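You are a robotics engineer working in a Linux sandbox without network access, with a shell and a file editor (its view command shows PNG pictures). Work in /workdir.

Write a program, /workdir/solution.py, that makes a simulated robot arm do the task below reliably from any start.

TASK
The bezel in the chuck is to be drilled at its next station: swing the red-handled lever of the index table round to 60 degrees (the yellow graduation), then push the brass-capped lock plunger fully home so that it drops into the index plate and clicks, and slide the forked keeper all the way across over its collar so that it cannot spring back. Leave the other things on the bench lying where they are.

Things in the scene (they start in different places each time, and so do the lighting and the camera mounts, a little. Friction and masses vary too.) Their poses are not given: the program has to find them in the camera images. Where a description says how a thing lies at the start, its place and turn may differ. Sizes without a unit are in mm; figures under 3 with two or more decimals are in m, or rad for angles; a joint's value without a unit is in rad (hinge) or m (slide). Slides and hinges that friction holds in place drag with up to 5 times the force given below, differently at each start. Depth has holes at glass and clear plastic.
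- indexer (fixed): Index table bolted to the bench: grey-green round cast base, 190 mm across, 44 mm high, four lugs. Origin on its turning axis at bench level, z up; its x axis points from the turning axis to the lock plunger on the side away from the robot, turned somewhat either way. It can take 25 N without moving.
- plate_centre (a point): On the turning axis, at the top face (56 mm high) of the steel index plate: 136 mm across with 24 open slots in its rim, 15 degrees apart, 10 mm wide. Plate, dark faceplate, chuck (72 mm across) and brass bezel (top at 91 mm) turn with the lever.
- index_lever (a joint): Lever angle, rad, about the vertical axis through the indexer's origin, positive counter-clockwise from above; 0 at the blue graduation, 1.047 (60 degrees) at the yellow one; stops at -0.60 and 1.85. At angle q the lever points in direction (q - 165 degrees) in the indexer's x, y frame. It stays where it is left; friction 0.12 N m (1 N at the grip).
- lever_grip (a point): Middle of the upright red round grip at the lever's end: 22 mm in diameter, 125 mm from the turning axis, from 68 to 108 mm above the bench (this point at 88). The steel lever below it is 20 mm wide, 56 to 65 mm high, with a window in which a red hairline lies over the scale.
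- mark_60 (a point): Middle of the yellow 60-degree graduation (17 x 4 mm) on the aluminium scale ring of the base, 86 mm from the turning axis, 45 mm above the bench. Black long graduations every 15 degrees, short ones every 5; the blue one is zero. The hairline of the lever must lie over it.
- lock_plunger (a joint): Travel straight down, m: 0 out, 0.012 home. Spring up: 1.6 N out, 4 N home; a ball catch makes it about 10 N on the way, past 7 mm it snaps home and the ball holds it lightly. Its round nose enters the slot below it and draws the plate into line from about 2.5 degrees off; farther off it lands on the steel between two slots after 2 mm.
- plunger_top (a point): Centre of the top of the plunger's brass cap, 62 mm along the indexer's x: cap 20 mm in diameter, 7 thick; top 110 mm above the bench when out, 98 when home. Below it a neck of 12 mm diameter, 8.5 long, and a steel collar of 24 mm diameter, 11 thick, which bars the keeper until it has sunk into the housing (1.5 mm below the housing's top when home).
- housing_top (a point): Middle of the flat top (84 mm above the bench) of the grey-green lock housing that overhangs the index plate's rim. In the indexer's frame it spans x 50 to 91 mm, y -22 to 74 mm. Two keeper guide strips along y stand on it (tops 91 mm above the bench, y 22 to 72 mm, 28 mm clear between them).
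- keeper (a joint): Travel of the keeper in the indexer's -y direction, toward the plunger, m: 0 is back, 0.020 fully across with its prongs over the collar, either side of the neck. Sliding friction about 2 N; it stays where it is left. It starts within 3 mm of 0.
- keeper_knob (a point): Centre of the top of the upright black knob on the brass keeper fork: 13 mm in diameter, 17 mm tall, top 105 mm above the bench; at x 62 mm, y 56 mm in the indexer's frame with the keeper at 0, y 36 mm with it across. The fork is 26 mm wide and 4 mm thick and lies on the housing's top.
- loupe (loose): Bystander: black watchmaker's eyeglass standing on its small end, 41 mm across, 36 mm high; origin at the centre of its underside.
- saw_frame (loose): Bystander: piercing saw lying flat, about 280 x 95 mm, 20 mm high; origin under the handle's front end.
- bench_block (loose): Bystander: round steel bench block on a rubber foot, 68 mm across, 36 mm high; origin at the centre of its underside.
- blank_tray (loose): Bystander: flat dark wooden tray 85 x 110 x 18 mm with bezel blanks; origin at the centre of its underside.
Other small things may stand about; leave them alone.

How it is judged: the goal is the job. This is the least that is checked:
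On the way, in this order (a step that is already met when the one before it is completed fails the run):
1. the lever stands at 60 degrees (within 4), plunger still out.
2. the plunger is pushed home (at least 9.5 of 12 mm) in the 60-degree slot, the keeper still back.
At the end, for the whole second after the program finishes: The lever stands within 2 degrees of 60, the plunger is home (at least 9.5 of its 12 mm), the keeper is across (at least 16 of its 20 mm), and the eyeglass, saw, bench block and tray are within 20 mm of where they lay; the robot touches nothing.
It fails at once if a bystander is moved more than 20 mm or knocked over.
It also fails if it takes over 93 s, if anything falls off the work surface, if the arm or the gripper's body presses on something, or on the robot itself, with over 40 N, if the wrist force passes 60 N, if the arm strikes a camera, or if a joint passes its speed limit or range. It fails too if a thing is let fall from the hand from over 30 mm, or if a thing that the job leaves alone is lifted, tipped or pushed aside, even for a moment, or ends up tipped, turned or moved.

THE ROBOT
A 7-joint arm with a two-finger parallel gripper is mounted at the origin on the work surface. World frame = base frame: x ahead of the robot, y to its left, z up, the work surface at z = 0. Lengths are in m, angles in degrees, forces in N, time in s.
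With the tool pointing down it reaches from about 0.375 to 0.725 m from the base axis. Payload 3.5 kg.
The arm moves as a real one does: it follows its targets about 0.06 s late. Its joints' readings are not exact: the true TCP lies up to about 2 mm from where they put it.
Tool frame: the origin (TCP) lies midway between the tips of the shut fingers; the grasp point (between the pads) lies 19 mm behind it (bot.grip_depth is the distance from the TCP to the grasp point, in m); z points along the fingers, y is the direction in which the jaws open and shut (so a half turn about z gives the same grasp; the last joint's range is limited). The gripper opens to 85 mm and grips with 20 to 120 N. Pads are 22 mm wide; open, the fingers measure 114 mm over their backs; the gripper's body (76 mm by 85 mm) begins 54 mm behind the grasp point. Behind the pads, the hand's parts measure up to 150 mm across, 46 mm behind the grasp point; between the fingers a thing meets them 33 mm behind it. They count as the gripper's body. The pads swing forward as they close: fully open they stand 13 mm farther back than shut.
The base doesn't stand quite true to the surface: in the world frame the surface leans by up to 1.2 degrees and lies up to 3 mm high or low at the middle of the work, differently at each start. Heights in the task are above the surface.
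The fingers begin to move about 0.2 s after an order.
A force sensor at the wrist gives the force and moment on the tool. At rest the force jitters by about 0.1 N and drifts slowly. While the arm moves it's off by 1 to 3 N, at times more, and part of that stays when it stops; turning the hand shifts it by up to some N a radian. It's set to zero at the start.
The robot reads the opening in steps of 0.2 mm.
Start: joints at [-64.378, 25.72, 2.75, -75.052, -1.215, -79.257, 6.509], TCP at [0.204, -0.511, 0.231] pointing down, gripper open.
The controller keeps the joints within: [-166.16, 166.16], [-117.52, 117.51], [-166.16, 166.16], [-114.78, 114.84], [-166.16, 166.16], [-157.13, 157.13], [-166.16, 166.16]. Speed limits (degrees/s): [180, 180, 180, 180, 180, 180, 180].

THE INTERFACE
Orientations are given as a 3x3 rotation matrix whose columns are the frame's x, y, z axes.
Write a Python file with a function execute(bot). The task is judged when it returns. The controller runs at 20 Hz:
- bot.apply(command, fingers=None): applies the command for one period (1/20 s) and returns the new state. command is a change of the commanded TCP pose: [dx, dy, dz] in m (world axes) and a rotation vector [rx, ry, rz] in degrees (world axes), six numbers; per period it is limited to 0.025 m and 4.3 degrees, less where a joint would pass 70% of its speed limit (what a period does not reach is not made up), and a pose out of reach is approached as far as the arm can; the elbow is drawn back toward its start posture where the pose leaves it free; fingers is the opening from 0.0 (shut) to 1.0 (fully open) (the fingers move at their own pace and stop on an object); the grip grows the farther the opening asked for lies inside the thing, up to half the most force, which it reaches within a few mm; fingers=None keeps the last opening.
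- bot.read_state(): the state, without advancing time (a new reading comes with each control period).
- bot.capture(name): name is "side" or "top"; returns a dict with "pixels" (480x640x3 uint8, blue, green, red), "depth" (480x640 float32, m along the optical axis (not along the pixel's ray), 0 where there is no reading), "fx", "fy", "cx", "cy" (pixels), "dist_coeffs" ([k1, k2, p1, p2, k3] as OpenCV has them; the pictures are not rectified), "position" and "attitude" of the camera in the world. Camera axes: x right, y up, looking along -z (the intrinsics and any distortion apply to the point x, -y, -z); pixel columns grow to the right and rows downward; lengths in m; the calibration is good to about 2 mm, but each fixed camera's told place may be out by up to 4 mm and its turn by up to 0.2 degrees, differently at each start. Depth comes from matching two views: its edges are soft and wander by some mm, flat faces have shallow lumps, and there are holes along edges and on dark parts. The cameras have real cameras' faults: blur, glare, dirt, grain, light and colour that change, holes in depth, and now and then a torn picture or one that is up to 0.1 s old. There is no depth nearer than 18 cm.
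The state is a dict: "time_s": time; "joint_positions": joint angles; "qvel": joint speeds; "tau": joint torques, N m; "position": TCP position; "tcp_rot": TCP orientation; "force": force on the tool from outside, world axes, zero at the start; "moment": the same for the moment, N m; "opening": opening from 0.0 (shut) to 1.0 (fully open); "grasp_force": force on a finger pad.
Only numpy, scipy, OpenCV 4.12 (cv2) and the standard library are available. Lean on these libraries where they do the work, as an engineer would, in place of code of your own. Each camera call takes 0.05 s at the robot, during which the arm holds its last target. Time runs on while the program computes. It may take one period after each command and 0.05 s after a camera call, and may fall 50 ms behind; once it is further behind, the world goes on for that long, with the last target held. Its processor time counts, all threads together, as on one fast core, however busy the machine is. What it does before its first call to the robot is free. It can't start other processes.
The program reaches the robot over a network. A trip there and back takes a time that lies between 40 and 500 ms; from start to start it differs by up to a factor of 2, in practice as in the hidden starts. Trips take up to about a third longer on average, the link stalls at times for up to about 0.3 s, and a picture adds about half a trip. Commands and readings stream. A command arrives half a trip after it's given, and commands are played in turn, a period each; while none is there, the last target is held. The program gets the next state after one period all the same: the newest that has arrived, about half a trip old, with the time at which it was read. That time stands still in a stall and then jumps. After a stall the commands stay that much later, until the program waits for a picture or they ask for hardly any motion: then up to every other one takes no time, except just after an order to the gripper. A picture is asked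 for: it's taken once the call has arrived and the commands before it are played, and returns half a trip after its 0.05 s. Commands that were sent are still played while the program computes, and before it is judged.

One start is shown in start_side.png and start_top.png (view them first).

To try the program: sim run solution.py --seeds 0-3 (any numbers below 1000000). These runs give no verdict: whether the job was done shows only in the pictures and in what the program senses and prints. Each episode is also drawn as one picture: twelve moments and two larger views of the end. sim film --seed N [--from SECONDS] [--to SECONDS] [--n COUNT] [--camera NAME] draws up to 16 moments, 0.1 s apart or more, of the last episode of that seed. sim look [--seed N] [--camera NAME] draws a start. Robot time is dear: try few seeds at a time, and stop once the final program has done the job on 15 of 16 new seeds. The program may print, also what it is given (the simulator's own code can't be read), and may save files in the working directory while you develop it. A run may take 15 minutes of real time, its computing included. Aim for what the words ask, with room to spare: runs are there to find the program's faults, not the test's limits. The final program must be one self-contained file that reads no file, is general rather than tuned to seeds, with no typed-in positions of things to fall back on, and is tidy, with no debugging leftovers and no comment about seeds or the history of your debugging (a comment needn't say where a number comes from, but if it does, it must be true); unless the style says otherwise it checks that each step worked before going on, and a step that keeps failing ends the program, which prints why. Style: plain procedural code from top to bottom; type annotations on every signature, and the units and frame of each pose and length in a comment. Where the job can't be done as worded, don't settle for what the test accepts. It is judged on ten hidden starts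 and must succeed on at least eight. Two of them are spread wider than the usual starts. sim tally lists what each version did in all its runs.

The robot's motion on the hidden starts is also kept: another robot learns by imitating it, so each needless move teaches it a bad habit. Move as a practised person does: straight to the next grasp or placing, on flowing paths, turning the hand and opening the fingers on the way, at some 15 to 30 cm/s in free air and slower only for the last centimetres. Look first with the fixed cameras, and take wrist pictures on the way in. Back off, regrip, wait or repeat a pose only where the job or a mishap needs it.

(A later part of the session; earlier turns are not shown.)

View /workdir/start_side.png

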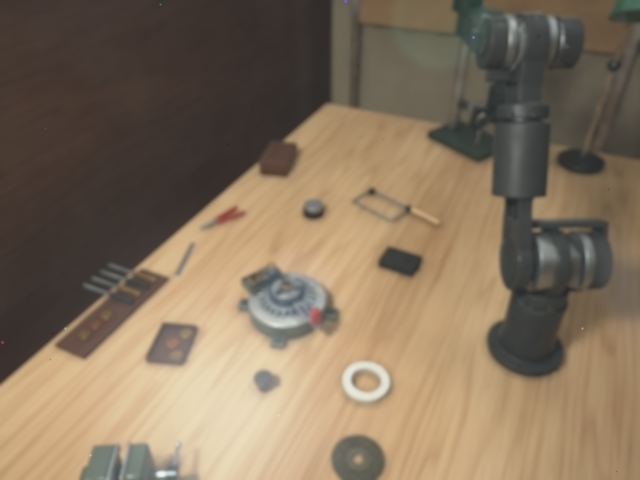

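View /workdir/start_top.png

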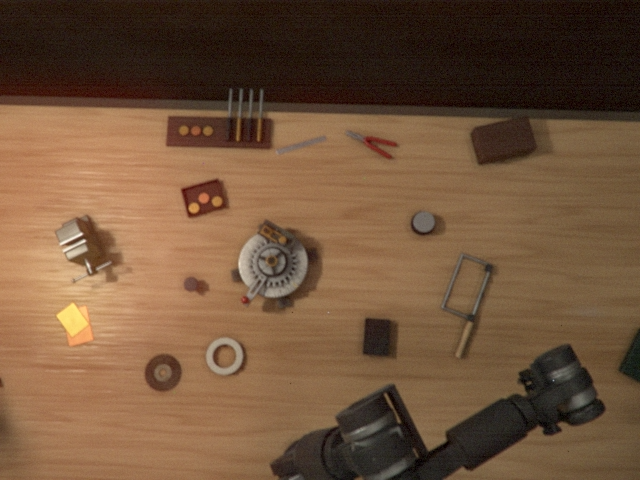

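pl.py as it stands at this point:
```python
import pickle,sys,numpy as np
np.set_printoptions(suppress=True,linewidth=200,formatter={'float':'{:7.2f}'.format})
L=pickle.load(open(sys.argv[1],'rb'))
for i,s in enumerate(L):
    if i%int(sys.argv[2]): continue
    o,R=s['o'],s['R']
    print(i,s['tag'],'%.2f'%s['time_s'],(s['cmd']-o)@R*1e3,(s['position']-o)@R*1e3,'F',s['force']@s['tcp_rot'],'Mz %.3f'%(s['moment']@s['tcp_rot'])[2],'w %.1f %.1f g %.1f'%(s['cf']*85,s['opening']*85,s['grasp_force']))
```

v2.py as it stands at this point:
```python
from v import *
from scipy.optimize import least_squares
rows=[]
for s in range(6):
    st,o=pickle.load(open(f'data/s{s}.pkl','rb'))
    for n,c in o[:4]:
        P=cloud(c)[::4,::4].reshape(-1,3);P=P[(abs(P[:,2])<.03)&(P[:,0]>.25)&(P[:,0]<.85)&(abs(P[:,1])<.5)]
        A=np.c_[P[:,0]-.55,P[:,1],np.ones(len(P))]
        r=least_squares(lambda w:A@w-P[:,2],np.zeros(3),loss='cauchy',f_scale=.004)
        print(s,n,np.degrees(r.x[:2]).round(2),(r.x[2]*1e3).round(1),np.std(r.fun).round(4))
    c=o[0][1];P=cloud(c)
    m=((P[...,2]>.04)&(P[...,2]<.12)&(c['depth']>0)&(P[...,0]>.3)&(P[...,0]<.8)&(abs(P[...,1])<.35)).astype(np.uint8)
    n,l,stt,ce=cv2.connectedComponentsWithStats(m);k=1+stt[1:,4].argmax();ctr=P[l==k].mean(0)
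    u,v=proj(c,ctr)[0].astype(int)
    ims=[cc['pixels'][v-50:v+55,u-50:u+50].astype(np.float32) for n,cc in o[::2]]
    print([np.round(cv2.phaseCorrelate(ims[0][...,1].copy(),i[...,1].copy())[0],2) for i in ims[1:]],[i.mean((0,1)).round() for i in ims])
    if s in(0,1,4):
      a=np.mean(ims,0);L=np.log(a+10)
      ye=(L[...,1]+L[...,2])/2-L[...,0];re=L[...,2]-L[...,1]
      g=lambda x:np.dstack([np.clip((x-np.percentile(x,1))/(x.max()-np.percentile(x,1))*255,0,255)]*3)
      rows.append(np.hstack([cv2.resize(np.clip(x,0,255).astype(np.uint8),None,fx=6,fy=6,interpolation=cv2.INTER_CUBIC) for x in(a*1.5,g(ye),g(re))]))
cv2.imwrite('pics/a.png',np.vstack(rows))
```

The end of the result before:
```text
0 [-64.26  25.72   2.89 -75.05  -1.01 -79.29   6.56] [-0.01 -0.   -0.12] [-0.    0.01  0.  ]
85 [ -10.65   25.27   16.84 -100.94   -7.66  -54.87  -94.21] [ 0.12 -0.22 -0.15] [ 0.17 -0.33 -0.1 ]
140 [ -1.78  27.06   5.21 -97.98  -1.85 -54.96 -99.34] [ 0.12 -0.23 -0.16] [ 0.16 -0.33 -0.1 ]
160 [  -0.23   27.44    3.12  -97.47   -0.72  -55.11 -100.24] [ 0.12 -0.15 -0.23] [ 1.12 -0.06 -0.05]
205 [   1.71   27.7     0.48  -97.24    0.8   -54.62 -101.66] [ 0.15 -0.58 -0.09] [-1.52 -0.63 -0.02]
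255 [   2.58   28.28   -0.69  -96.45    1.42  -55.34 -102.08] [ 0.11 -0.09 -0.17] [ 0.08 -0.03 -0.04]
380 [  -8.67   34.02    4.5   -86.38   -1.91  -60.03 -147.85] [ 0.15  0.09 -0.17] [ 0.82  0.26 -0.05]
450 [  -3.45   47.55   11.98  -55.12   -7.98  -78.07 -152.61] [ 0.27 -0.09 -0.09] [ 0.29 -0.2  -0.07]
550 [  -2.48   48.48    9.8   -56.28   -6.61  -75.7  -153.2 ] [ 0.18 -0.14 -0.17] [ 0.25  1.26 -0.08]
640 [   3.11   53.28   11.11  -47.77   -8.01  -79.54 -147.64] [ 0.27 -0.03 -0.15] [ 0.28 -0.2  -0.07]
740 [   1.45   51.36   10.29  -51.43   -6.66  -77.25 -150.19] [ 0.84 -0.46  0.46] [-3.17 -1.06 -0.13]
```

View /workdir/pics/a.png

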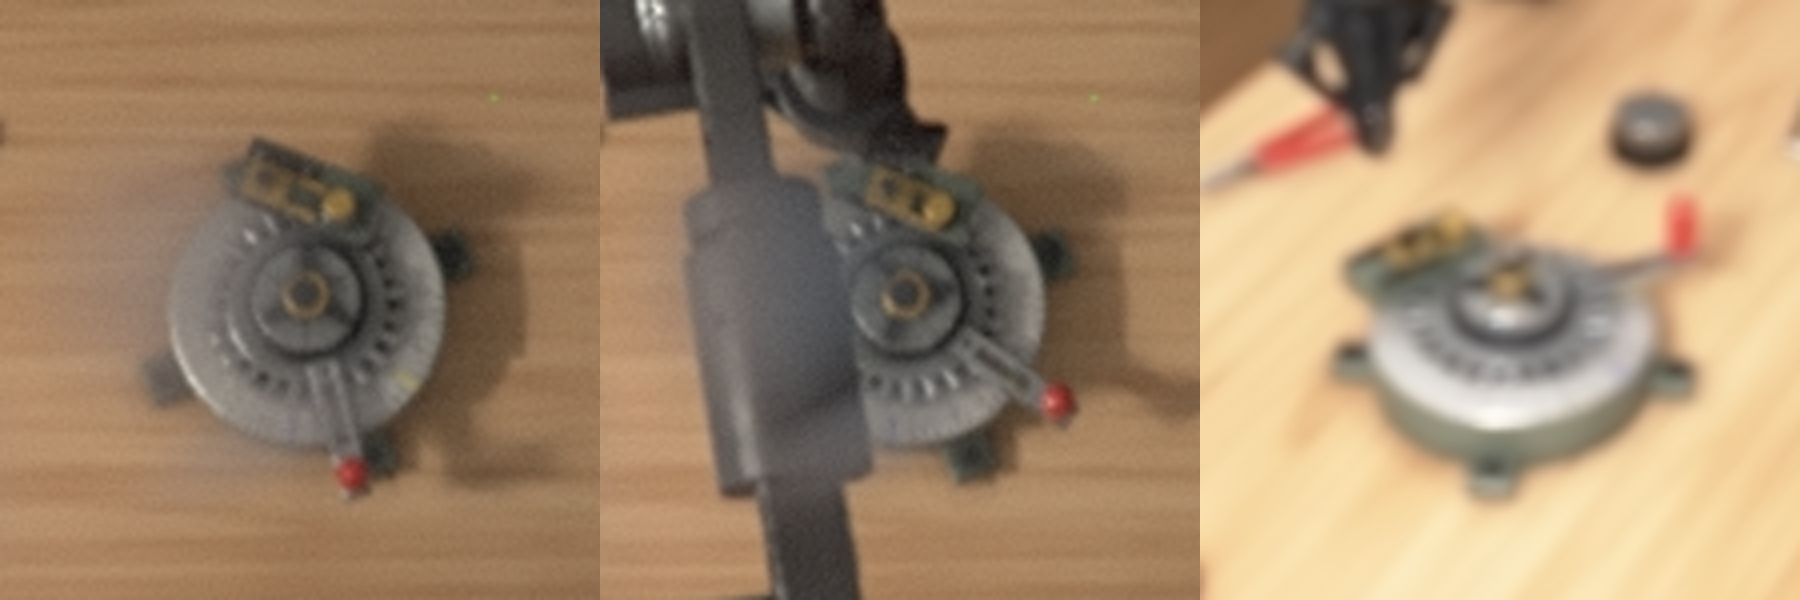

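```bash
cd /workdir; cat > solution.py <<'E'
"""Index the table to 60 degrees, push the lock plunger home and slide the keeper across.

The top camera finds the indexer. The arc that the hand follows while it holds the lever then
gives the turning axis in the arm's own readings, which takes out the camera's mounting error.
Plunger and keeper are pushed by feel with the shut fingers.

Units: m, rad, N and s, unless a comment says otherwise.
Frames: "world" is the robot's base frame. "table" is the indexer's frame: origin on its turning
axis at bench level, x toward the plunger, z up. A frame is held as a 4x4 table-to-world matrix.
"""
from typing import Any

import cv2
import numpy as np
from scipy.interpolate import BSpline
from scipy.optimize import least_squares
from scipy.spatial import KDTree
from scipy.spatial.transform import Rotation

# Robot.
PERIOD = 0.05                                   # s, one command
LINK_PERIODS = 15                               # periods until a command shows in the readings
START_TARGET = np.array([0.204, -0.511, 0.231])  # m, world: the TCP's target at the start
FULL_OPENING = 0.085                            # m between the pads
FINGER_THICKNESS = 0.0075                       # m, tool y: from the TCP to a shut finger's back
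WORK_MIDDLE = np.array([0.55, 0.0])             # m, world x, y: where the bench lies near z = 0

# Indexer: m and rad, table frame. Heights of coloured parts are those of what shows from above.
BASE_RADIUS = 0.095
BEZEL = np.array([0.0, 0.0, 0.089])
CAP = np.array([0.062, 0.0, 0.108])
HOUSING = np.array([0.070, 0.022])              # x, y: middle of the housing's inner part
MARK_RADIUS, MARK_HEIGHT = 0.083, 0.045
LEVER_RADIUS, GRIP_HEIGHT, GRIP_DIAMETER = 0.125, 0.092, 0.022
LEVER_ZERO = np.radians(-165.0)                 # direction of the lever at the blue graduation
LEVER_STOPS = (-0.60, 1.85)                     # from the blue graduation
LEVER_GOAL = LEVER_ZERO + np.radians(60.0)      # direction of the lever at the yellow graduation
CAP_OUT, CAP_HOME = 0.110, 0.098                # z of the cap's top
KNOB_BACK, KNOB_ACROSS = 0.0625, 0.0425         # y of the side of the knob that is pushed

# Working values.
CELL = 0.0005                                   # m per cell of a rectified picture patch
GRASP_HEIGHT = 0.082                            # m, table z of the TCP on the grip
KEEPER_HEIGHT = 0.096                           # m, table z of the TCP behind the knob
OPEN, HOLD, SHUT = 0.046, 0.0195, 0.0           # m between the pads
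TRIES = 3


# ---------------------------------------------------------------- geometry

def turn(angle: float) -> np.ndarray:
    """Rotation matrix about z by angle (rad)."""
    return Rotation.from_rotvec([0.0, 0.0, angle]).as_matrix()


def polar(radius: float, angle: float, height: float) -> np.ndarray:
    """Point (m) at radius (m), angle (rad) and height (m) about a frame's z axis."""
    return np.array([radius * np.cos(angle), radius * np.sin(angle), height])


def bearing(point: np.ndarray, near: float) -> float:
    """Direction (rad) of a point about its frame's z axis, within half a turn of near (rad)."""
    return near + float(np.angle(complex(point[0], point[1]) * np.exp(-1j * near)))


def moved(frame: np.ndarray, shift: Any, angle: float = 0.0) -> np.ndarray:
    """The frame shifted by shift (m, its own axes), then turned by angle (rad) about its z."""
    change = np.eye(4)
    change[:3, :3], change[:3, 3] = turn(angle), shift
    return frame @ change


def to_world(table: np.ndarray, points: Any) -> np.ndarray:
    """Points (m) from the table frame to the world frame."""
    return np.asarray(points) @ table[:3, :3].T + table[:3, 3]


def to_table(table: np.ndarray, points: Any) -> np.ndarray:
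    """Points (m) from the world frame to the table frame."""
    return (np.asarray(points) - table[:3, 3]) @ table[:3, :3]


def ease(share: Any) -> Any:
    """Rise from 0 to 1 that starts and ends at rest."""
    return share * share * (3 - 2 * share)


# ---------------------------------------------------------------- seeing

def intrinsics(shot: dict) -> np.ndarray:
    """Camera matrix (pixels)."""
    return np.array([[shot["fx"], 0, shot["cx"]], [0, shot["fy"], shot["cy"]], [0, 0, 1.0]])


def to_pixels(shot: dict, points: np.ndarray) -> np.ndarray:
    """Columns and rows (pixels) of points (m, world)."""
    local = (points - shot["position"]) @ shot["attitude"] * [1, -1, -1]
    pixels, _ = cv2.projectPoints(local, np.zeros(3), np.zeros(3), intrinsics(shot),
                                  shot["dist_coeffs"])
    return pixels[:, 0].astype(np.float32)


def depth_points(shot: dict) -> np.ndarray:
    """Every other depth reading as a point (m, world)."""
    rows, columns = 2 * np.array(np.nonzero(shot["depth"][::2, ::2] > 0))
    pixels = np.column_stack([columns, rows]).astype(float)[:, None]
    rays = cv2.undistortPoints(pixels, intrinsics(shot), shot["dist_coeffs"])[:, 0]
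    local = np.column_stack([rays, np.ones(len(rays))]) * shot["depth"][rows, columns, None]
    return (local * [1, -1, -1]) @ shot["attitude"].T + shot["position"]


def rough_table(shot: dict) -> np.ndarray | None:
    """The table frame from depth alone, to about 10 mm and 8 degrees; None if it is not seen."""
    points = depth_points(shot)
    reach = np.hypot(points[:, 0], points[:, 1])
    points = points[(reach > 0.3) & (reach < 0.9) & (points[:, 0] > 0.2)
                    & (points[:, 2] > -0.04) & (points[:, 2] < 0.14)]
    plane = np.column_stack([points[:, :2] - WORK_MIDDLE, np.ones(len(points))])
    low = np.flatnonzero(points[:, 2] < 0.035)[::5]
    if len(low) < 100:
        return None
    bench = least_squares(lambda w: plane[low] @ w - points[low, 2], np.zeros(3),
                          loss="cauchy", f_scale=0.005).x
    height = points[:, 2] - plane @ bench           # m above the bench
    raised = points[height > 0.03, :2]              # m, world x, y
    if len(raised) < 300:
        return None

    # The base is the fullest disc of raised points, the housing the high part near its rim.
    counts = KDTree(raised).query_ball_point(raised[::4], BASE_RADIUS, return_length=True)
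    centre = raised[::4][counts.argmax()]
    for _ in range(3):
        centre = raised[np.linalg.norm(raised - centre, axis=1) < BASE_RADIUS + 0.01].mean(axis=0)
    spokes = points[:, :2] - centre
    radius = np.linalg.norm(spokes, axis=1)
    housing = spokes[(height > 0.072) & (radius > 0.05) & (radius < 0.10)]
    if len(housing) < 20:
        return None

    # Depth gives the bench's lean well but not its level, which is taken from the robot's base.
    table = np.eye(4)
    table[:3, :3] = Rotation.from_rotvec([bench[1], -bench[0], 0.0]).as_matrix()
    table[:3, 3] = *centre, (centre - WORK_MIDDLE) @ bench[:2]
    return moved(table, np.zeros(3), bearing(np.median(housing, axis=0), 0) - bearing(HOUSING, 0))


def cells(half_x: float, half_y: float) -> tuple[np.ndarray, np.ndarray]:
    """x and y (m, from the patch's middle) of the cells of a patch with these half sizes (m)."""
    nx, ny = round(half_x / CELL), round(half_y / CELL)
    return tuple(np.meshgrid(np.arange(-nx, nx + 1) * CELL, np.arange(-ny, ny + 1) * CELL))


def find_shape(shot: dict, tint: np.ndarray, frame: np.ndarray, guess: np.ndarray,
               shape: np.ndarray, search: tuple[float, float]) -> tuple[np.ndarray, float]:
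    """Match a level shape in a tint image within search (m, x and y) of guess (m, in frame).

    Returns where it lies (m, world) and how well it matches (1 is perfect).
    """
    half = np.array(shape.shape[::-1]) // 2 * CELL + search
    size = np.round(2 * half / CELL).astype(int)
    square = np.array([[0, 0], [1, 0], [1, 1], [0, 1]])
    corners = to_world(frame, guess + np.column_stack([(2 * square - 1) * half, np.zeros(4)]))
    warp = cv2.getPerspectiveTransform(np.float32(square * size), to_pixels(shot, corners))
    patch = cv2.warpPerspective(tint, warp, tuple(size + 1),
                                flags=cv2.INTER_CUBIC | cv2.WARP_INVERSE_MAP)
    template = cv2.GaussianBlur(shape.astype(np.float32), (0, 0), 0.0025 / CELL)
    _, score, _, cell = cv2.minMaxLoc(cv2.matchTemplate(patch, template, cv2.TM_CCOEFF_NORMED))
    return to_world(frame, guess + np.append(np.array(cell) * CELL - search, 0.0)), score


def find_grip(shot: dict, table: np.ndarray) -> np.ndarray | None:
    """The red grip (m, world), looked for along the lever's arc; None if it is not seen."""
    _, green, red = cv2.split(shot["pixels"].astype(np.float32))
    redness = red - green
    arc = np.array([polar(LEVER_RADIUS, LEVER_ZERO + q, GRIP_HEIGHT)
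                    for q in np.linspace(*LEVER_STOPS, 140)])
    along = cv2.remap(cv2.GaussianBlur(redness, (0, 0), 2),
                      to_pixels(shot, to_world(table, arc))[None], None, cv2.INTER_LINEAR)
    disc = np.hypot(*cells(0.018, 0.018)) < GRIP_DIAMETER / 2
    grip, score = find_shape(shot, redness, table, arc[along.argmax()], disc, (0.008, 0.008))
    return grip if score > 0.6 else None


def find_indexer(shot: dict) -> tuple[np.ndarray, float] | None:
    """The table frame and the lever's direction (rad, table); None if the picture is no good."""
    table = rough_table(shot)
    if table is None:
        return None
    blue, green, red = cv2.split(shot["pixels"].astype(np.float32))
    yellowness = (red + green) / 2 - blue

    radius = np.hypot(*cells(0.022, 0.022))
    ring = (radius > 0.009) & (radius < 0.015)
    bezel, bezel_score = find_shape(shot, yellowness, table, BEZEL, ring, (0.02, 0.02))
    table = moved(table, to_table(table, bezel) - BEZEL)

    x, y = cells(0.016, 0.016)
    cap_and_prongs = (np.hypot(x, y) < 0.010) | ((y > 0.013) & (abs(abs(x) - 0.010) < 0.003))
    cap, cap_score = find_shape(shot, yellowness, table, CAP, cap_and_prongs, (0.008, 0.02))
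    table = moved(table, np.zeros(3), bearing(to_table(table, cap), 0))

    grip = find_grip(shot, table)
    if grip is None or min(bezel_score, cap_score) < 0.6:
        return None
    stripe = abs(cells(0.005, 0.008)[1]) < 0.002
    mark, mark_score = find_shape(shot, yellowness, moved(table, np.zeros(3), LEVER_GOAL),
                                  polar(MARK_RADIUS, 0, MARK_HEIGHT), stripe, (0.0, 0.006))
    lever_to_go = LEVER_GOAL - bearing(to_table(table, grip), LEVER_GOAL)
    mark_seen = mark_score > 0.5 and abs(lever_to_go) > np.radians(12)

    def misfit(change: np.ndarray) -> np.ndarray:
        """Distances (m) of the seen parts from the model moved by x, y (m) and a turn (rad)."""
        trial = moved(table, [*change[:2], 0.0], change[2])
        seen = to_table(trial, [bezel, cap, grip, mark])[:, :2]
        return np.r_[seen[0], seen[1] - CAP[:2], np.linalg.norm(seen[2]) - LEVER_RADIUS,
                     mark_seen * MARK_RADIUS * (bearing(seen[3], LEVER_GOAL) - LEVER_GOAL)]

    fit = least_squares(misfit, np.zeros(3), method="lm")
    if abs(fit.fun).max() > 0.002:
        return None
    table = moved(table, [*fit.x[:2], 0.0], fit.x[2])
    return table, bearing(to_table(table, grip), LEVER_GOAL)


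def look_for_indexer(bot: Any) -> tuple[np.ndarray, float]:
    """The table frame and the lever's direction (rad, table) as the top camera sees them."""
    for _ in range(2 * TRIES):
        found = find_indexer(bot.capture("top"))
        if found is not None:
            return found
    raise RuntimeError("the indexer cannot be made out in the top camera")


def look_for_lever(bot: Any, seen_table: np.ndarray) -> float:
    """The lever's direction (rad, table), given the table frame as the top camera sees it."""
    for _ in range(TRIES):
        grip = find_grip(bot.capture("top"), seen_table)
        if grip is not None:
            return bearing(to_table(seen_table, grip), LEVER_GOAL)
    raise RuntimeError("the lever's grip cannot be made out in the top camera")


# ---------------------------------------------------------------- moving

def start_arm(bot: Any) -> dict:
    """The arm's record: targets for TCP (m, world), rotation (world) and pads (m), and readings."""
    state = bot.read_state()
    return {"bot": bot, "target": START_TARGET, "rotation": state["tcp_rot"], "gap": FULL_OPENING,
            "jaw_side": 0.0, "readings": [state]}


def step(arm: dict, target: np.ndarray | None = None, rotation: np.ndarray | None = None) -> dict:
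    """Command a TCP target (m, world) and rotation (world) for one period; None keeps the last."""
    target = arm["target"] if target is None else target
    rotation = arm["rotation"] if rotation is None else rotation
    spin = Rotation.from_matrix(rotation @ arm["rotation"].T).as_rotvec(degrees=True)
    state = arm["bot"].apply(np.r_[target - arm["target"], spin], arm["gap"] / FULL_OPENING)
    arm["target"], arm["rotation"] = target, rotation
    arm["readings"].append(state)
    return state


def settle(arm: dict, least_periods: int) -> None:
    """Hold the target for least_periods, and on until the readings show the hand at rest."""
    for period in range(4 * LINK_PERIODS):
        state = step(arm)
        earlier = next(s for s in reversed(arm["readings"]) if s["time_s"] < state["time_s"] - 0.12)
        drift = np.linalg.norm(state["position"] - earlier["position"])     # m
        if period >= least_periods and drift < 0.0003:
            return


def hand_rotation(arm: dict, table: np.ndarray, jaws: float) -> np.ndarray:
    """Tool rotation (world): fingers down, jaws along the direction jaws (rad, table)."""
    return table[:3, :3] @ turn(jaws + arm["jaw_side"]) @ np.array([[0, 1, 0], [1, 0, 0], [0, 0, -1]])


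def choose_jaw_side(arm: dict, table: np.ndarray, lever: float) -> None:
    """Of the hand's two half turns, take the one that keeps the last joint nearer its middle."""
    state = arm["readings"][-1]
    base_turn = bearing(table[:3, 3], 0) - bearing(state["position"], 0)
    hand_turn = bearing(table[:3, :3] @ polar(1, (lever - np.pi / 2) / 2, 0), 0) \
        - bearing(state["tcp_rot"][:, 1], 0)
    last_joint = np.radians(state["joint_positions"][-1]) + base_turn - hand_turn  # rad, midway
    arm["jaw_side"] = 0.0 if np.cos(last_joint) > 0 else np.pi


def glide(arm: dict, corners: Any, rotation: np.ndarray, speed: float, end_speed: float = 0.0,
          gap: float | None = None, gap_from: float = 0.0) -> None:
    """Sweep round corners (m, world) to the last one, turning to rotation (world) on the way.

    speed and end_speed are in m/s. The pads are sent to gap (m) after gap_from (m) of the path.
    """
    control = np.vstack([arm["target"], corners])
    degree = min(2, len(control) - 1)
    knots = np.pad(np.linspace(0, 1, len(control) - degree + 1), degree, mode="edge")
    path = BSpline(knots, control, degree)(np.linspace(0, 1, 300))
    lengths = np.linalg.norm(np.diff(path, axis=0), axis=1)                 # m
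    along = np.r_[0.0, np.cumsum(lengths)]                                  # m
    speeding_up, slowing_down = 0.5, 0.25                                   # m/s^2
    speeds = np.sqrt(np.minimum(2 * speeding_up * along,
                                end_speed ** 2 + 2 * slowing_down * (along[-1] - along)))
    speeds = np.minimum(speeds, speed)
    times = np.r_[0.0, np.cumsum(2 * lengths / (speeds[1:] + speeds[:-1]))]
    first = arm["rotation"]
    spin = Rotation.from_matrix(rotation @ first.T).as_rotvec()
    periods = int(max(times[-1], np.linalg.norm(spin) / 0.8) / PERIOD) + 1  # 0.8 rad/s at most
    for share in np.linspace(0, 1, periods + 1)[1:]:
        now = share * times[-1]
        if gap is not None and np.interp(now, times, along) >= gap_from:
            arm["gap"] = gap
        step(arm, np.array([np.interp(now, times, axis) for axis in path.T]),
             Rotation.from_rotvec(spin * ease(min(1.0, share / 0.8))).as_matrix() @ first)


def creep(arm: dict, direction: np.ndarray, distance: float, lead: float) -> dict:
    """Advance by distance (m) along direction (world), to at most lead (m) ahead of the hand.

    The arm is springy, so the lead bounds the force however late the readings come.
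    """
    ahead = (arm["target"] - arm["readings"][-1]["position"]) @ direction
    return step(arm, arm["target"] + direction * np.clip(lead - ahead, 0.0, distance))


def run_in(arm: dict, direction: np.ndarray, speed: float) -> np.ndarray:
    """Carry on along direction (world) at speed (m/s) until the readings have caught up.

    Returns the force reading (N, world) of the hand still in free air.
    """
    start = arm["target"]
    for period in range(4 * LINK_PERIODS):
        state = step(arm, arm["target"] + direction * speed * PERIOD * (period < LINK_PERIODS))
        offset = state["position"] - start
        if np.linalg.norm(offset) < 0.003 + speed * PERIOD * LINK_PERIODS / 2 \
                and offset @ direction > -0.001:
            return np.median([s["force"] for s in arm["readings"][-5:]], axis=0)
    raise RuntimeError("the hand does not get to where it is sent")


# ---------------------------------------------------------------- the job

def grasp_lever(arm: dict, table: np.ndarray, lever: float) -> np.ndarray | None:
    """Take the grip of the lever at direction lever (rad, table), jaws along the lever.

    Returns where the TCP was (m, world) as the pads met the grip; None if they missed it.
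    """
    corners = [polar(LEVER_RADIUS, lever, z) for z in (0.19, 0.11, GRASP_HEIGHT)]
    glide(arm, to_world(table, corners), hand_rotation(arm, table, lever), 0.28, gap=OPEN)
    since = len(arm["readings"])
    for period in range(4 * LINK_PERIODS):
        arm["gap"] = max(HOLD, arm["gap"] - 0.004)
        state = step(arm)
        if state["grasp_force"] > 15 and abs(state["opening"] * FULL_OPENING - GRIP_DIAMETER) < 0.003:
            return next(s["position"] for s in arm["readings"][since:] if s["grasp_force"] > 1)
    return None


def fit_axis(track: np.ndarray) -> np.ndarray:
    """The turning axis (m, table) from a track of the held grip (m, table).

    What a short track leaves open stays where the table frame has it.
    """
    def misfit(centre: np.ndarray) -> np.ndarray:
        """Distances (m) of the track from the lever's circle about centre (m, table x, y)."""
        off_circle = np.linalg.norm(track[:, :2] - centre, axis=1) - LEVER_RADIUS
        return np.r_[off_circle / np.sqrt(len(track)), 0.05 * centre]

    return np.append(least_squares(misfit, np.zeros(2), method="lm").x, 0.0)


def swing_lever(arm: dict, table: np.ndarray, lever: float,
                taken_at: np.ndarray) -> tuple[np.ndarray, bool]:
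    """Swing the held lever from direction lever (rad, table), taken at taken_at (m, world).

    Returns the table frame moved onto the felt axis, and whether the lever got to its goal.
    """
    since = len(arm["readings"]) - 1

    def felt() -> tuple[np.ndarray, float, float]:
        """The axis (m, table) and the hand's goal and present directions about it (rad, table)."""
        track = to_table(table, [s["position"] for s in arm["readings"][since:]])
        axis = fit_axis(track)
        goal = bearing(to_table(table, taken_at) - axis, lever) + LEVER_GOAL - lever
        return axis, goal, bearing(track[-1] - axis, LEVER_GOAL)

    centre, end = np.zeros(3), LEVER_GOAL           # the arc steered by: m and rad, table
    periods = int((0.9 + 1.1 * abs(LEVER_GOAL - lever)) / PERIOD)
    for share in ease(np.linspace(0, 1, periods + 1)[1:]):
        axis, goal, _ = felt()
        centre, end = centre + 0.25 * (axis - centre), end + 0.25 * (goal - end)
        target = centre + polar(LEVER_RADIUS, lever + share * (end - lever), GRASP_HEIGHT)
        step(arm, to_world(table, target),
             hand_rotation(arm, table, lever + share * (LEVER_GOAL - lever)))
    settle(arm, LINK_PERIODS // 2)

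    # The lever's drag can leave the springy arm a little short.
    axis, goal, now = felt()
    for _ in range(TRIES):
        if abs(goal - now) < np.radians(0.8):
            break
        nudge = table[:3, :3] @ polar(LEVER_RADIUS * (goal - now), now + np.pi / 2, 0.0)
        glide(arm, [arm["target"] + nudge], arm["rotation"], 0.02)
        settle(arm, LINK_PERIODS)
        axis, goal, now = felt()
    held = arm["readings"][-1]["grasp_force"] > 10
    print(f"lever swung to {60 + np.degrees(now - goal):.1f} degrees")
    return moved(table, axis), held and abs(goal - now) < np.radians(1.5)


def release_lever(arm: dict) -> None:
    """Open the pads and give them the time they need to come off the grip."""
    arm["gap"] = OPEN
    for _ in range(6):
        step(arm)


def press_plunger(arm: dict, table: np.ndarray) -> np.ndarray | None:
    """Push the plunger home with the shut fingertips.

    Returns the table frame moved to the felt height; None if the plunger does not go home.
    """
    down, speed = -table[:3, 2], 0.008                                      # world; m/s
    x, y, z = to_table(table, arm["target"])                                # m, table
    corners = [[x, y, max(z, 0.100) + 0.002], [x, y, 0.145], [CAP[0], 0.0, 0.145],
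               [CAP[0], 0.0, CAP_OUT + 0.010]]
    glide(arm, to_world(table, corners), hand_rotation(arm, table, -np.pi / 2), 0.22, speed,
          gap=SHUT, gap_from=0.125 - z)
    free = run_in(arm, down, speed)

    stroke = CAP_OUT - CAP_HOME
    floor, touched = CAP_HOME - 0.010, None                                 # m, table z
    for _ in range(round(6.0 / PERIOD)):
        room = to_table(table, arm["target"])[2] - floor                    # m
        if room < 1e-5:
            break
        state = creep(arm, down, min(room, speed * PERIOD), 0.006 if touched is None else 0.005)
        height, force = to_table(table, state["position"])[2], (free - state["force"]) @ down
        if touched is None and force > 3.0:
            touched, floor = height, height - stroke
        if force > 22.0:
            break
    settle(arm, LINK_PERIODS - 3)

    state = arm["readings"][-1]
    height, force = to_table(table, state["position"])[2], (free - state["force"]) @ down
    sunk = 0.0 if touched is None else touched - height                     # m
    print(f"plunger went down {1000 * sunk:.1f} mm from where it was felt, ending at {force:.0f} N")
    return moved(table, [0.0, 0.0, height - CAP_HOME]) if sunk > 0.007 else None


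def slide_keeper(arm: dict, table: np.ndarray) -> bool:
    """Push the keeper's knob from behind up to its stop, then lift clear. True if it got across."""
    across, speed = -table[:3, 1], 0.015                                    # world; m/s
    behind, end = KNOB_BACK + FINGER_THICKNESS, KNOB_ACROSS + FINGER_THICKNESS  # m, table y of TCP
    x, y, _ = to_table(table, arm["target"])                                # m, table
    corners = [[x, y, 0.126], [CAP[0], behind + 0.014, 0.126],
               [CAP[0], behind + 0.014, KEEPER_HEIGHT], [CAP[0], behind + 0.008, KEEPER_HEIGHT]]
    glide(arm, to_world(table, corners), arm["rotation"], 0.18, speed)
    free = run_in(arm, across, speed)

    # At the stop the force climbs while the hand stands still.
    places, forces, stopped = [], [], False                                 # m, table y; N
    for _ in range(round(8.0 / PERIOD)):
        near_end = to_table(table, arm["target"])[1] < end
        state = creep(arm, across, (0.006 if near_end else speed) * PERIOD, 0.011)
        places.append(to_table(table, state["position"])[1])
        forces.append((free - state["force"]) @ across)
        climb = forces[-1] - min(f for p, f in zip(places, forces) if p < places[-1] + 0.0004)
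        stopped = places[-1] < end + 0.005 and climb > 2.5
        if stopped or forces[-1] > 18.0:
            break
    print(f"keeper pushed to {1000 * (places[-1] - end):+.1f} mm of its end, at {forces[-1]:.0f} N")

    corners = [[CAP[0], places[-1] + 0.008, z] for z in (KEEPER_HEIGHT, 0.110, 0.160)]
    glide(arm, to_world(table, corners), arm["rotation"], 0.2)
    return stopped


def stand_aside(arm: dict, table: np.ndarray) -> None:
    """Lift the hand and take it out of the top camera's view of the indexer."""
    above = np.append(arm["target"][:2], 0.22)                              # m, world
    aside = polar(WORK_MIDDLE[0], bearing(table[:3, 3], 0) + 0.5, 0.22)     # m, world
    glide(arm, [(arm["target"] + above) / 2, above, aside], arm["rotation"], 0.25)


def index_and_lock(bot: Any) -> None:
    """Do the job; raises RuntimeError when a step keeps failing."""
    arm = start_arm(bot)
    seen_table, lever = look_for_indexer(bot)
    table = seen_table
    choose_jaw_side(arm, table, lever)

    for attempt in range(TRIES):
        if attempt > 0:
            print(f"{trouble}: looking again")
            stand_aside(arm, table)
            lever = look_for_lever(bot, seen_table)
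        taken_at, swung = grasp_lever(arm, table, lever), False
        if taken_at is not None:
            table, swung = swing_lever(arm, table, lever, taken_at)
        release_lever(arm)
        locked = press_plunger(arm, table) if swung else None
        if locked is not None:
            break
        trouble = ("the fingers missed the grip" if taken_at is None else
                   "the plunger did not go home" if swung else "the lever did not get to 60 degrees")
    else:
        stand_aside(arm, table)
        raise RuntimeError(trouble)

    for attempt in range(TRIES):
        if attempt > 0:
            print("the keeper did not go across: pressing the plunger again")
            press_plunger(arm, table)
        if slide_keeper(arm, locked):
            return
    raise RuntimeError("the keeper does not go across")


def execute(bot: Any) -> None:
    """Entry point."""
    try:
        index_and_lock(bot)
        print("done: lever at 60 degrees, plunger home, keeper across")
    except RuntimeError as error:
        print(f"gave up: {error}")
E
cat > harness.txt <<'E'

import pickle
_execute=execute
_G={}
def _wrap(name):
    f=globals()[name]
    def g(*a,**k):
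        _G['tag']=name
        if name=='press_plunger' and PRESHOT:
            _ri=run_in
            def ri(arm,d,v):
                globals()['run_in']=_ri
                _G['pre']=arm['bot'].capture('top')
                return _ri(arm,d,v)
            globals()['run_in']=ri
        r=f(*a,**k); _G.setdefault(name,[]).append(r); return r
    globals()[name]=g
for _n in ('look_for_indexer','grasp_lever','swing_lever','release_lever','press_plunger','slide_keeper','stand_aside'): _wrap(_n)
_step=step
def step(arm,*a,**k):
    s=_step(arm,*a,**k); _G['arm']=arm
    _G.setdefault('log',[]).append(dict(s,cmd=arm['target'],cf=arm['gap']/.085,tag=_G['tag'])); return s
class _B:
    def __init__(s,b): s.b=b; s.apply=b.apply; s.read_state=b.read_state
    def capture(s,n):
        c=s.b.capture(n); _G.setdefault('shots',[]).append(c); return c
def execute(bot):
    try:
        _execute(_B(bot))
        T,lev=_G['look_for_indexer'][0]; arm=_G['arm']
        print('t_end',_G['log'][-1]['time_s'],'origin',T[:3,3].round(3),'yaw %.1f q0 %.1f'%(np.degrees(bearing(T[:3,0],0)),np.degrees(lev-LEVER_ZERO)),'felt',[(to_table(T,t[:3,3])*1e3).round(1) for t in _G.get('press_plunger',[]) if t is not None],'pics',len(_G['shots']))
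        stand_aside(arm,T)
        _G['post']=bot.capture('top')
        for k in('pre','post'):
            if k in _G:
                g=find_grip(_G[k],T); print(k,None if g is None else '%.2f'%np.degrees(bearing(to_table(T,g),LEVER_GOAL)-LEVER_ZERO))
    finally:
        _G.pop('arm',0)
        p=_G['shots'][0]['position']; n='data/r_%d.pkl'%int(abs(p[0]*1e7+p[1]*1e9)%1e6); print(n)
        pickle.dump(_G,open(n,'wb'))
E
cat > pl.py <<'E'
import pickle,sys,numpy as np
np.set_printoptions(suppress=True,linewidth=200,formatter={'float':'{:6.1f}'.format})
G=pickle.load(open(sys.argv[1],'rb'));L=G['log'];T=G['swing_lever'][0][0] if 'swing_lever' in G else G['look_for_indexer'][0][0];o,R=T[:3,3],T[:3,:3]
for i,s in enumerate(L):
    if i%int(sys.argv[2]) or (len(sys.argv)>3 and s['tag'][:5] not in sys.argv[3]): continue
    print(i,s['tag'][:5],'%.2f'%s['time_s'],(s['cmd']-o)@R*1e3,(s['position']-o)@R*1e3,'F',s['force']@R,'w %.1f %.1f g %.1f'%(s['cf']*85,s['opening']*85,s['grasp_force']))
E
python3 - <<'E'
from solution import *
import pickle,time
for s in range(6):
    st,sh=pickle.load(open(f'data/s{s}.pkl','rb'))
    for n,c in sh[::2]:
        t=time.time();T,l=find_indexer(c);print((T[:3,3]*1e3).round(1),'%.2f %.2f'%(np.degrees(bearing(T[:3,0],0)),np.degrees(l-LEVER_ZERO)),end=' | ')
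    print(time.time()-t)
E
(cat solution.py; echo PRESHOT=True; cat harness.txt) > dbg.py; sim run dbg.py --seeds 0-2
```

```text
[5.699e+02 5.500e+00 2.000e-01] -30.45 8.10 | [5.697e+02 5.400e+00 2.000e-01] -30.82 8.40 | [5.696e+02 5.300e+00 2.000e-01] -30.73 8.39 | [5.701e+02 5.600e+00 2.000e-01] -30.81 8.69 | 0.13713526725769043
[621.6  -4.6   1.3] -3.49 -18.80 | [621.6  -4.6   1.3] -3.60 -18.63 | [621.7  -4.6   1.3] -3.37 -18.86 | [621.6  -4.5   1.3] -3.56 -18.69 | 0.11873602867126465
[ 6.254e+02  1.000e+00 -2.000e-01] -21.33 19.85 | [ 6.257e+02  1.200e+00 -1.000e-01] -21.29 19.91 | [ 6.255e+02  1.100e+00 -2.000e-01] -21.45 19.94 | [ 6.256e+02  1.100e+00 -1.000e-01] -21.42 20.03 | 0.11589241027832031
[587.1  44.8  -0.7] -1.34 -6.17 | [587.3  45.   -0.6] -1.37 -6.00 | [587.3  45.1  -0.6] -1.30 -6.17 | [587.   45.1  -0.6] -1.27 -6.16 | 0.1125795841217041
[640.8 -60.1  -1. ] -20.43 -20.88 | [640.9 -60.   -1.1] -20.57 -20.70 | [640.9 -59.9  -1. ] -20.53 -20.87 | [640.5 -60.3  -1.2] -20.59 -20.87 | 0.10803389549255371
[594.8 111.9  -1.2] -14.61 9.10 | [594.6 112.1  -1.2] -14.51 9.22 | [594.8 112.1  -1.1] -14.50 8.99 | [594.8 112.   -1.1] -14.39 8.99 | 0.10756850242614746
seed 0: ran (21.08 s)
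  peaks (forces smoothed over 0.04 s; joint_speed as a share of its limit): {'wrist_N': 18.12, 'joint_speed': 0.3}
  printed:
    lever swung to 59.9 degrees
    plunger went down 10.3 mm from where it was felt, ending at 10 N
    keeper pushed to +4.5 mm of its end, at 9 N
    done: lever at 60 degrees, plunger home, keeper across
    t_end 16.7583 origin [ 0.625  0.001 -0.   ] yaw -21.3 q0 19.8 felt [array([-2.3, -4.1,  5.2])] pics 2
    pre 60.94
    post 61.45
    data/r_451180.pkl
seed 1: ran (22.3 s)
  peaks (forces smoothed over 0.04 s; joint_speed as a share of its limit): {'wrist_N': 15.34, 'joint_speed': 0.32}
  printed:
    lever swung to 59.7 degrees
    plunger went down 10.3 mm from where it was felt, ending at 10 N
    keeper pushed to +4.9 mm of its end, at 6 N
    done: lever at 60 degrees, plunger home, keeper across
    t_end 18.05 origin [ 0.587  0.045 -0.001] yaw -1.3 q0 -6.2 felt [array([  3. , -10. ,   1.7])] pics 2
    pre 60.77
    post 60.77
    data/r_951799.pkl
seed 2: ran (21.37 s)
  peaks (forces smoothed over 0.04 s; joint_speed as a share of its limit): {'wrist_N': 37.73, 'joint_speed': 0.32}
  printed:
    lever swung to 59.9 degrees
    plunger went down 10.3 mm from where it was felt, ending at 14 N
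    keeper pushed to +3.9 mm of its end, at 13 N
    done: lever at 60 degrees, plunger home, keeper across
    t_end 17.2917 origin [0.57  0.006 0.   ] yaw -30.5 q0 8.1 felt [array([-3.7, -5.3,  1.1])] pics 2
    pre 60.77
    post 60.77
    data/r_761707.pkl
seed 0 drawn, picture: /workdir/pics/film_10_0.png
seed 1 drawn, picture: /workdir/pics/film_10_1.png
seed 2 drawn, picture: /workdir/pics/film_10_2.png
3 run
```

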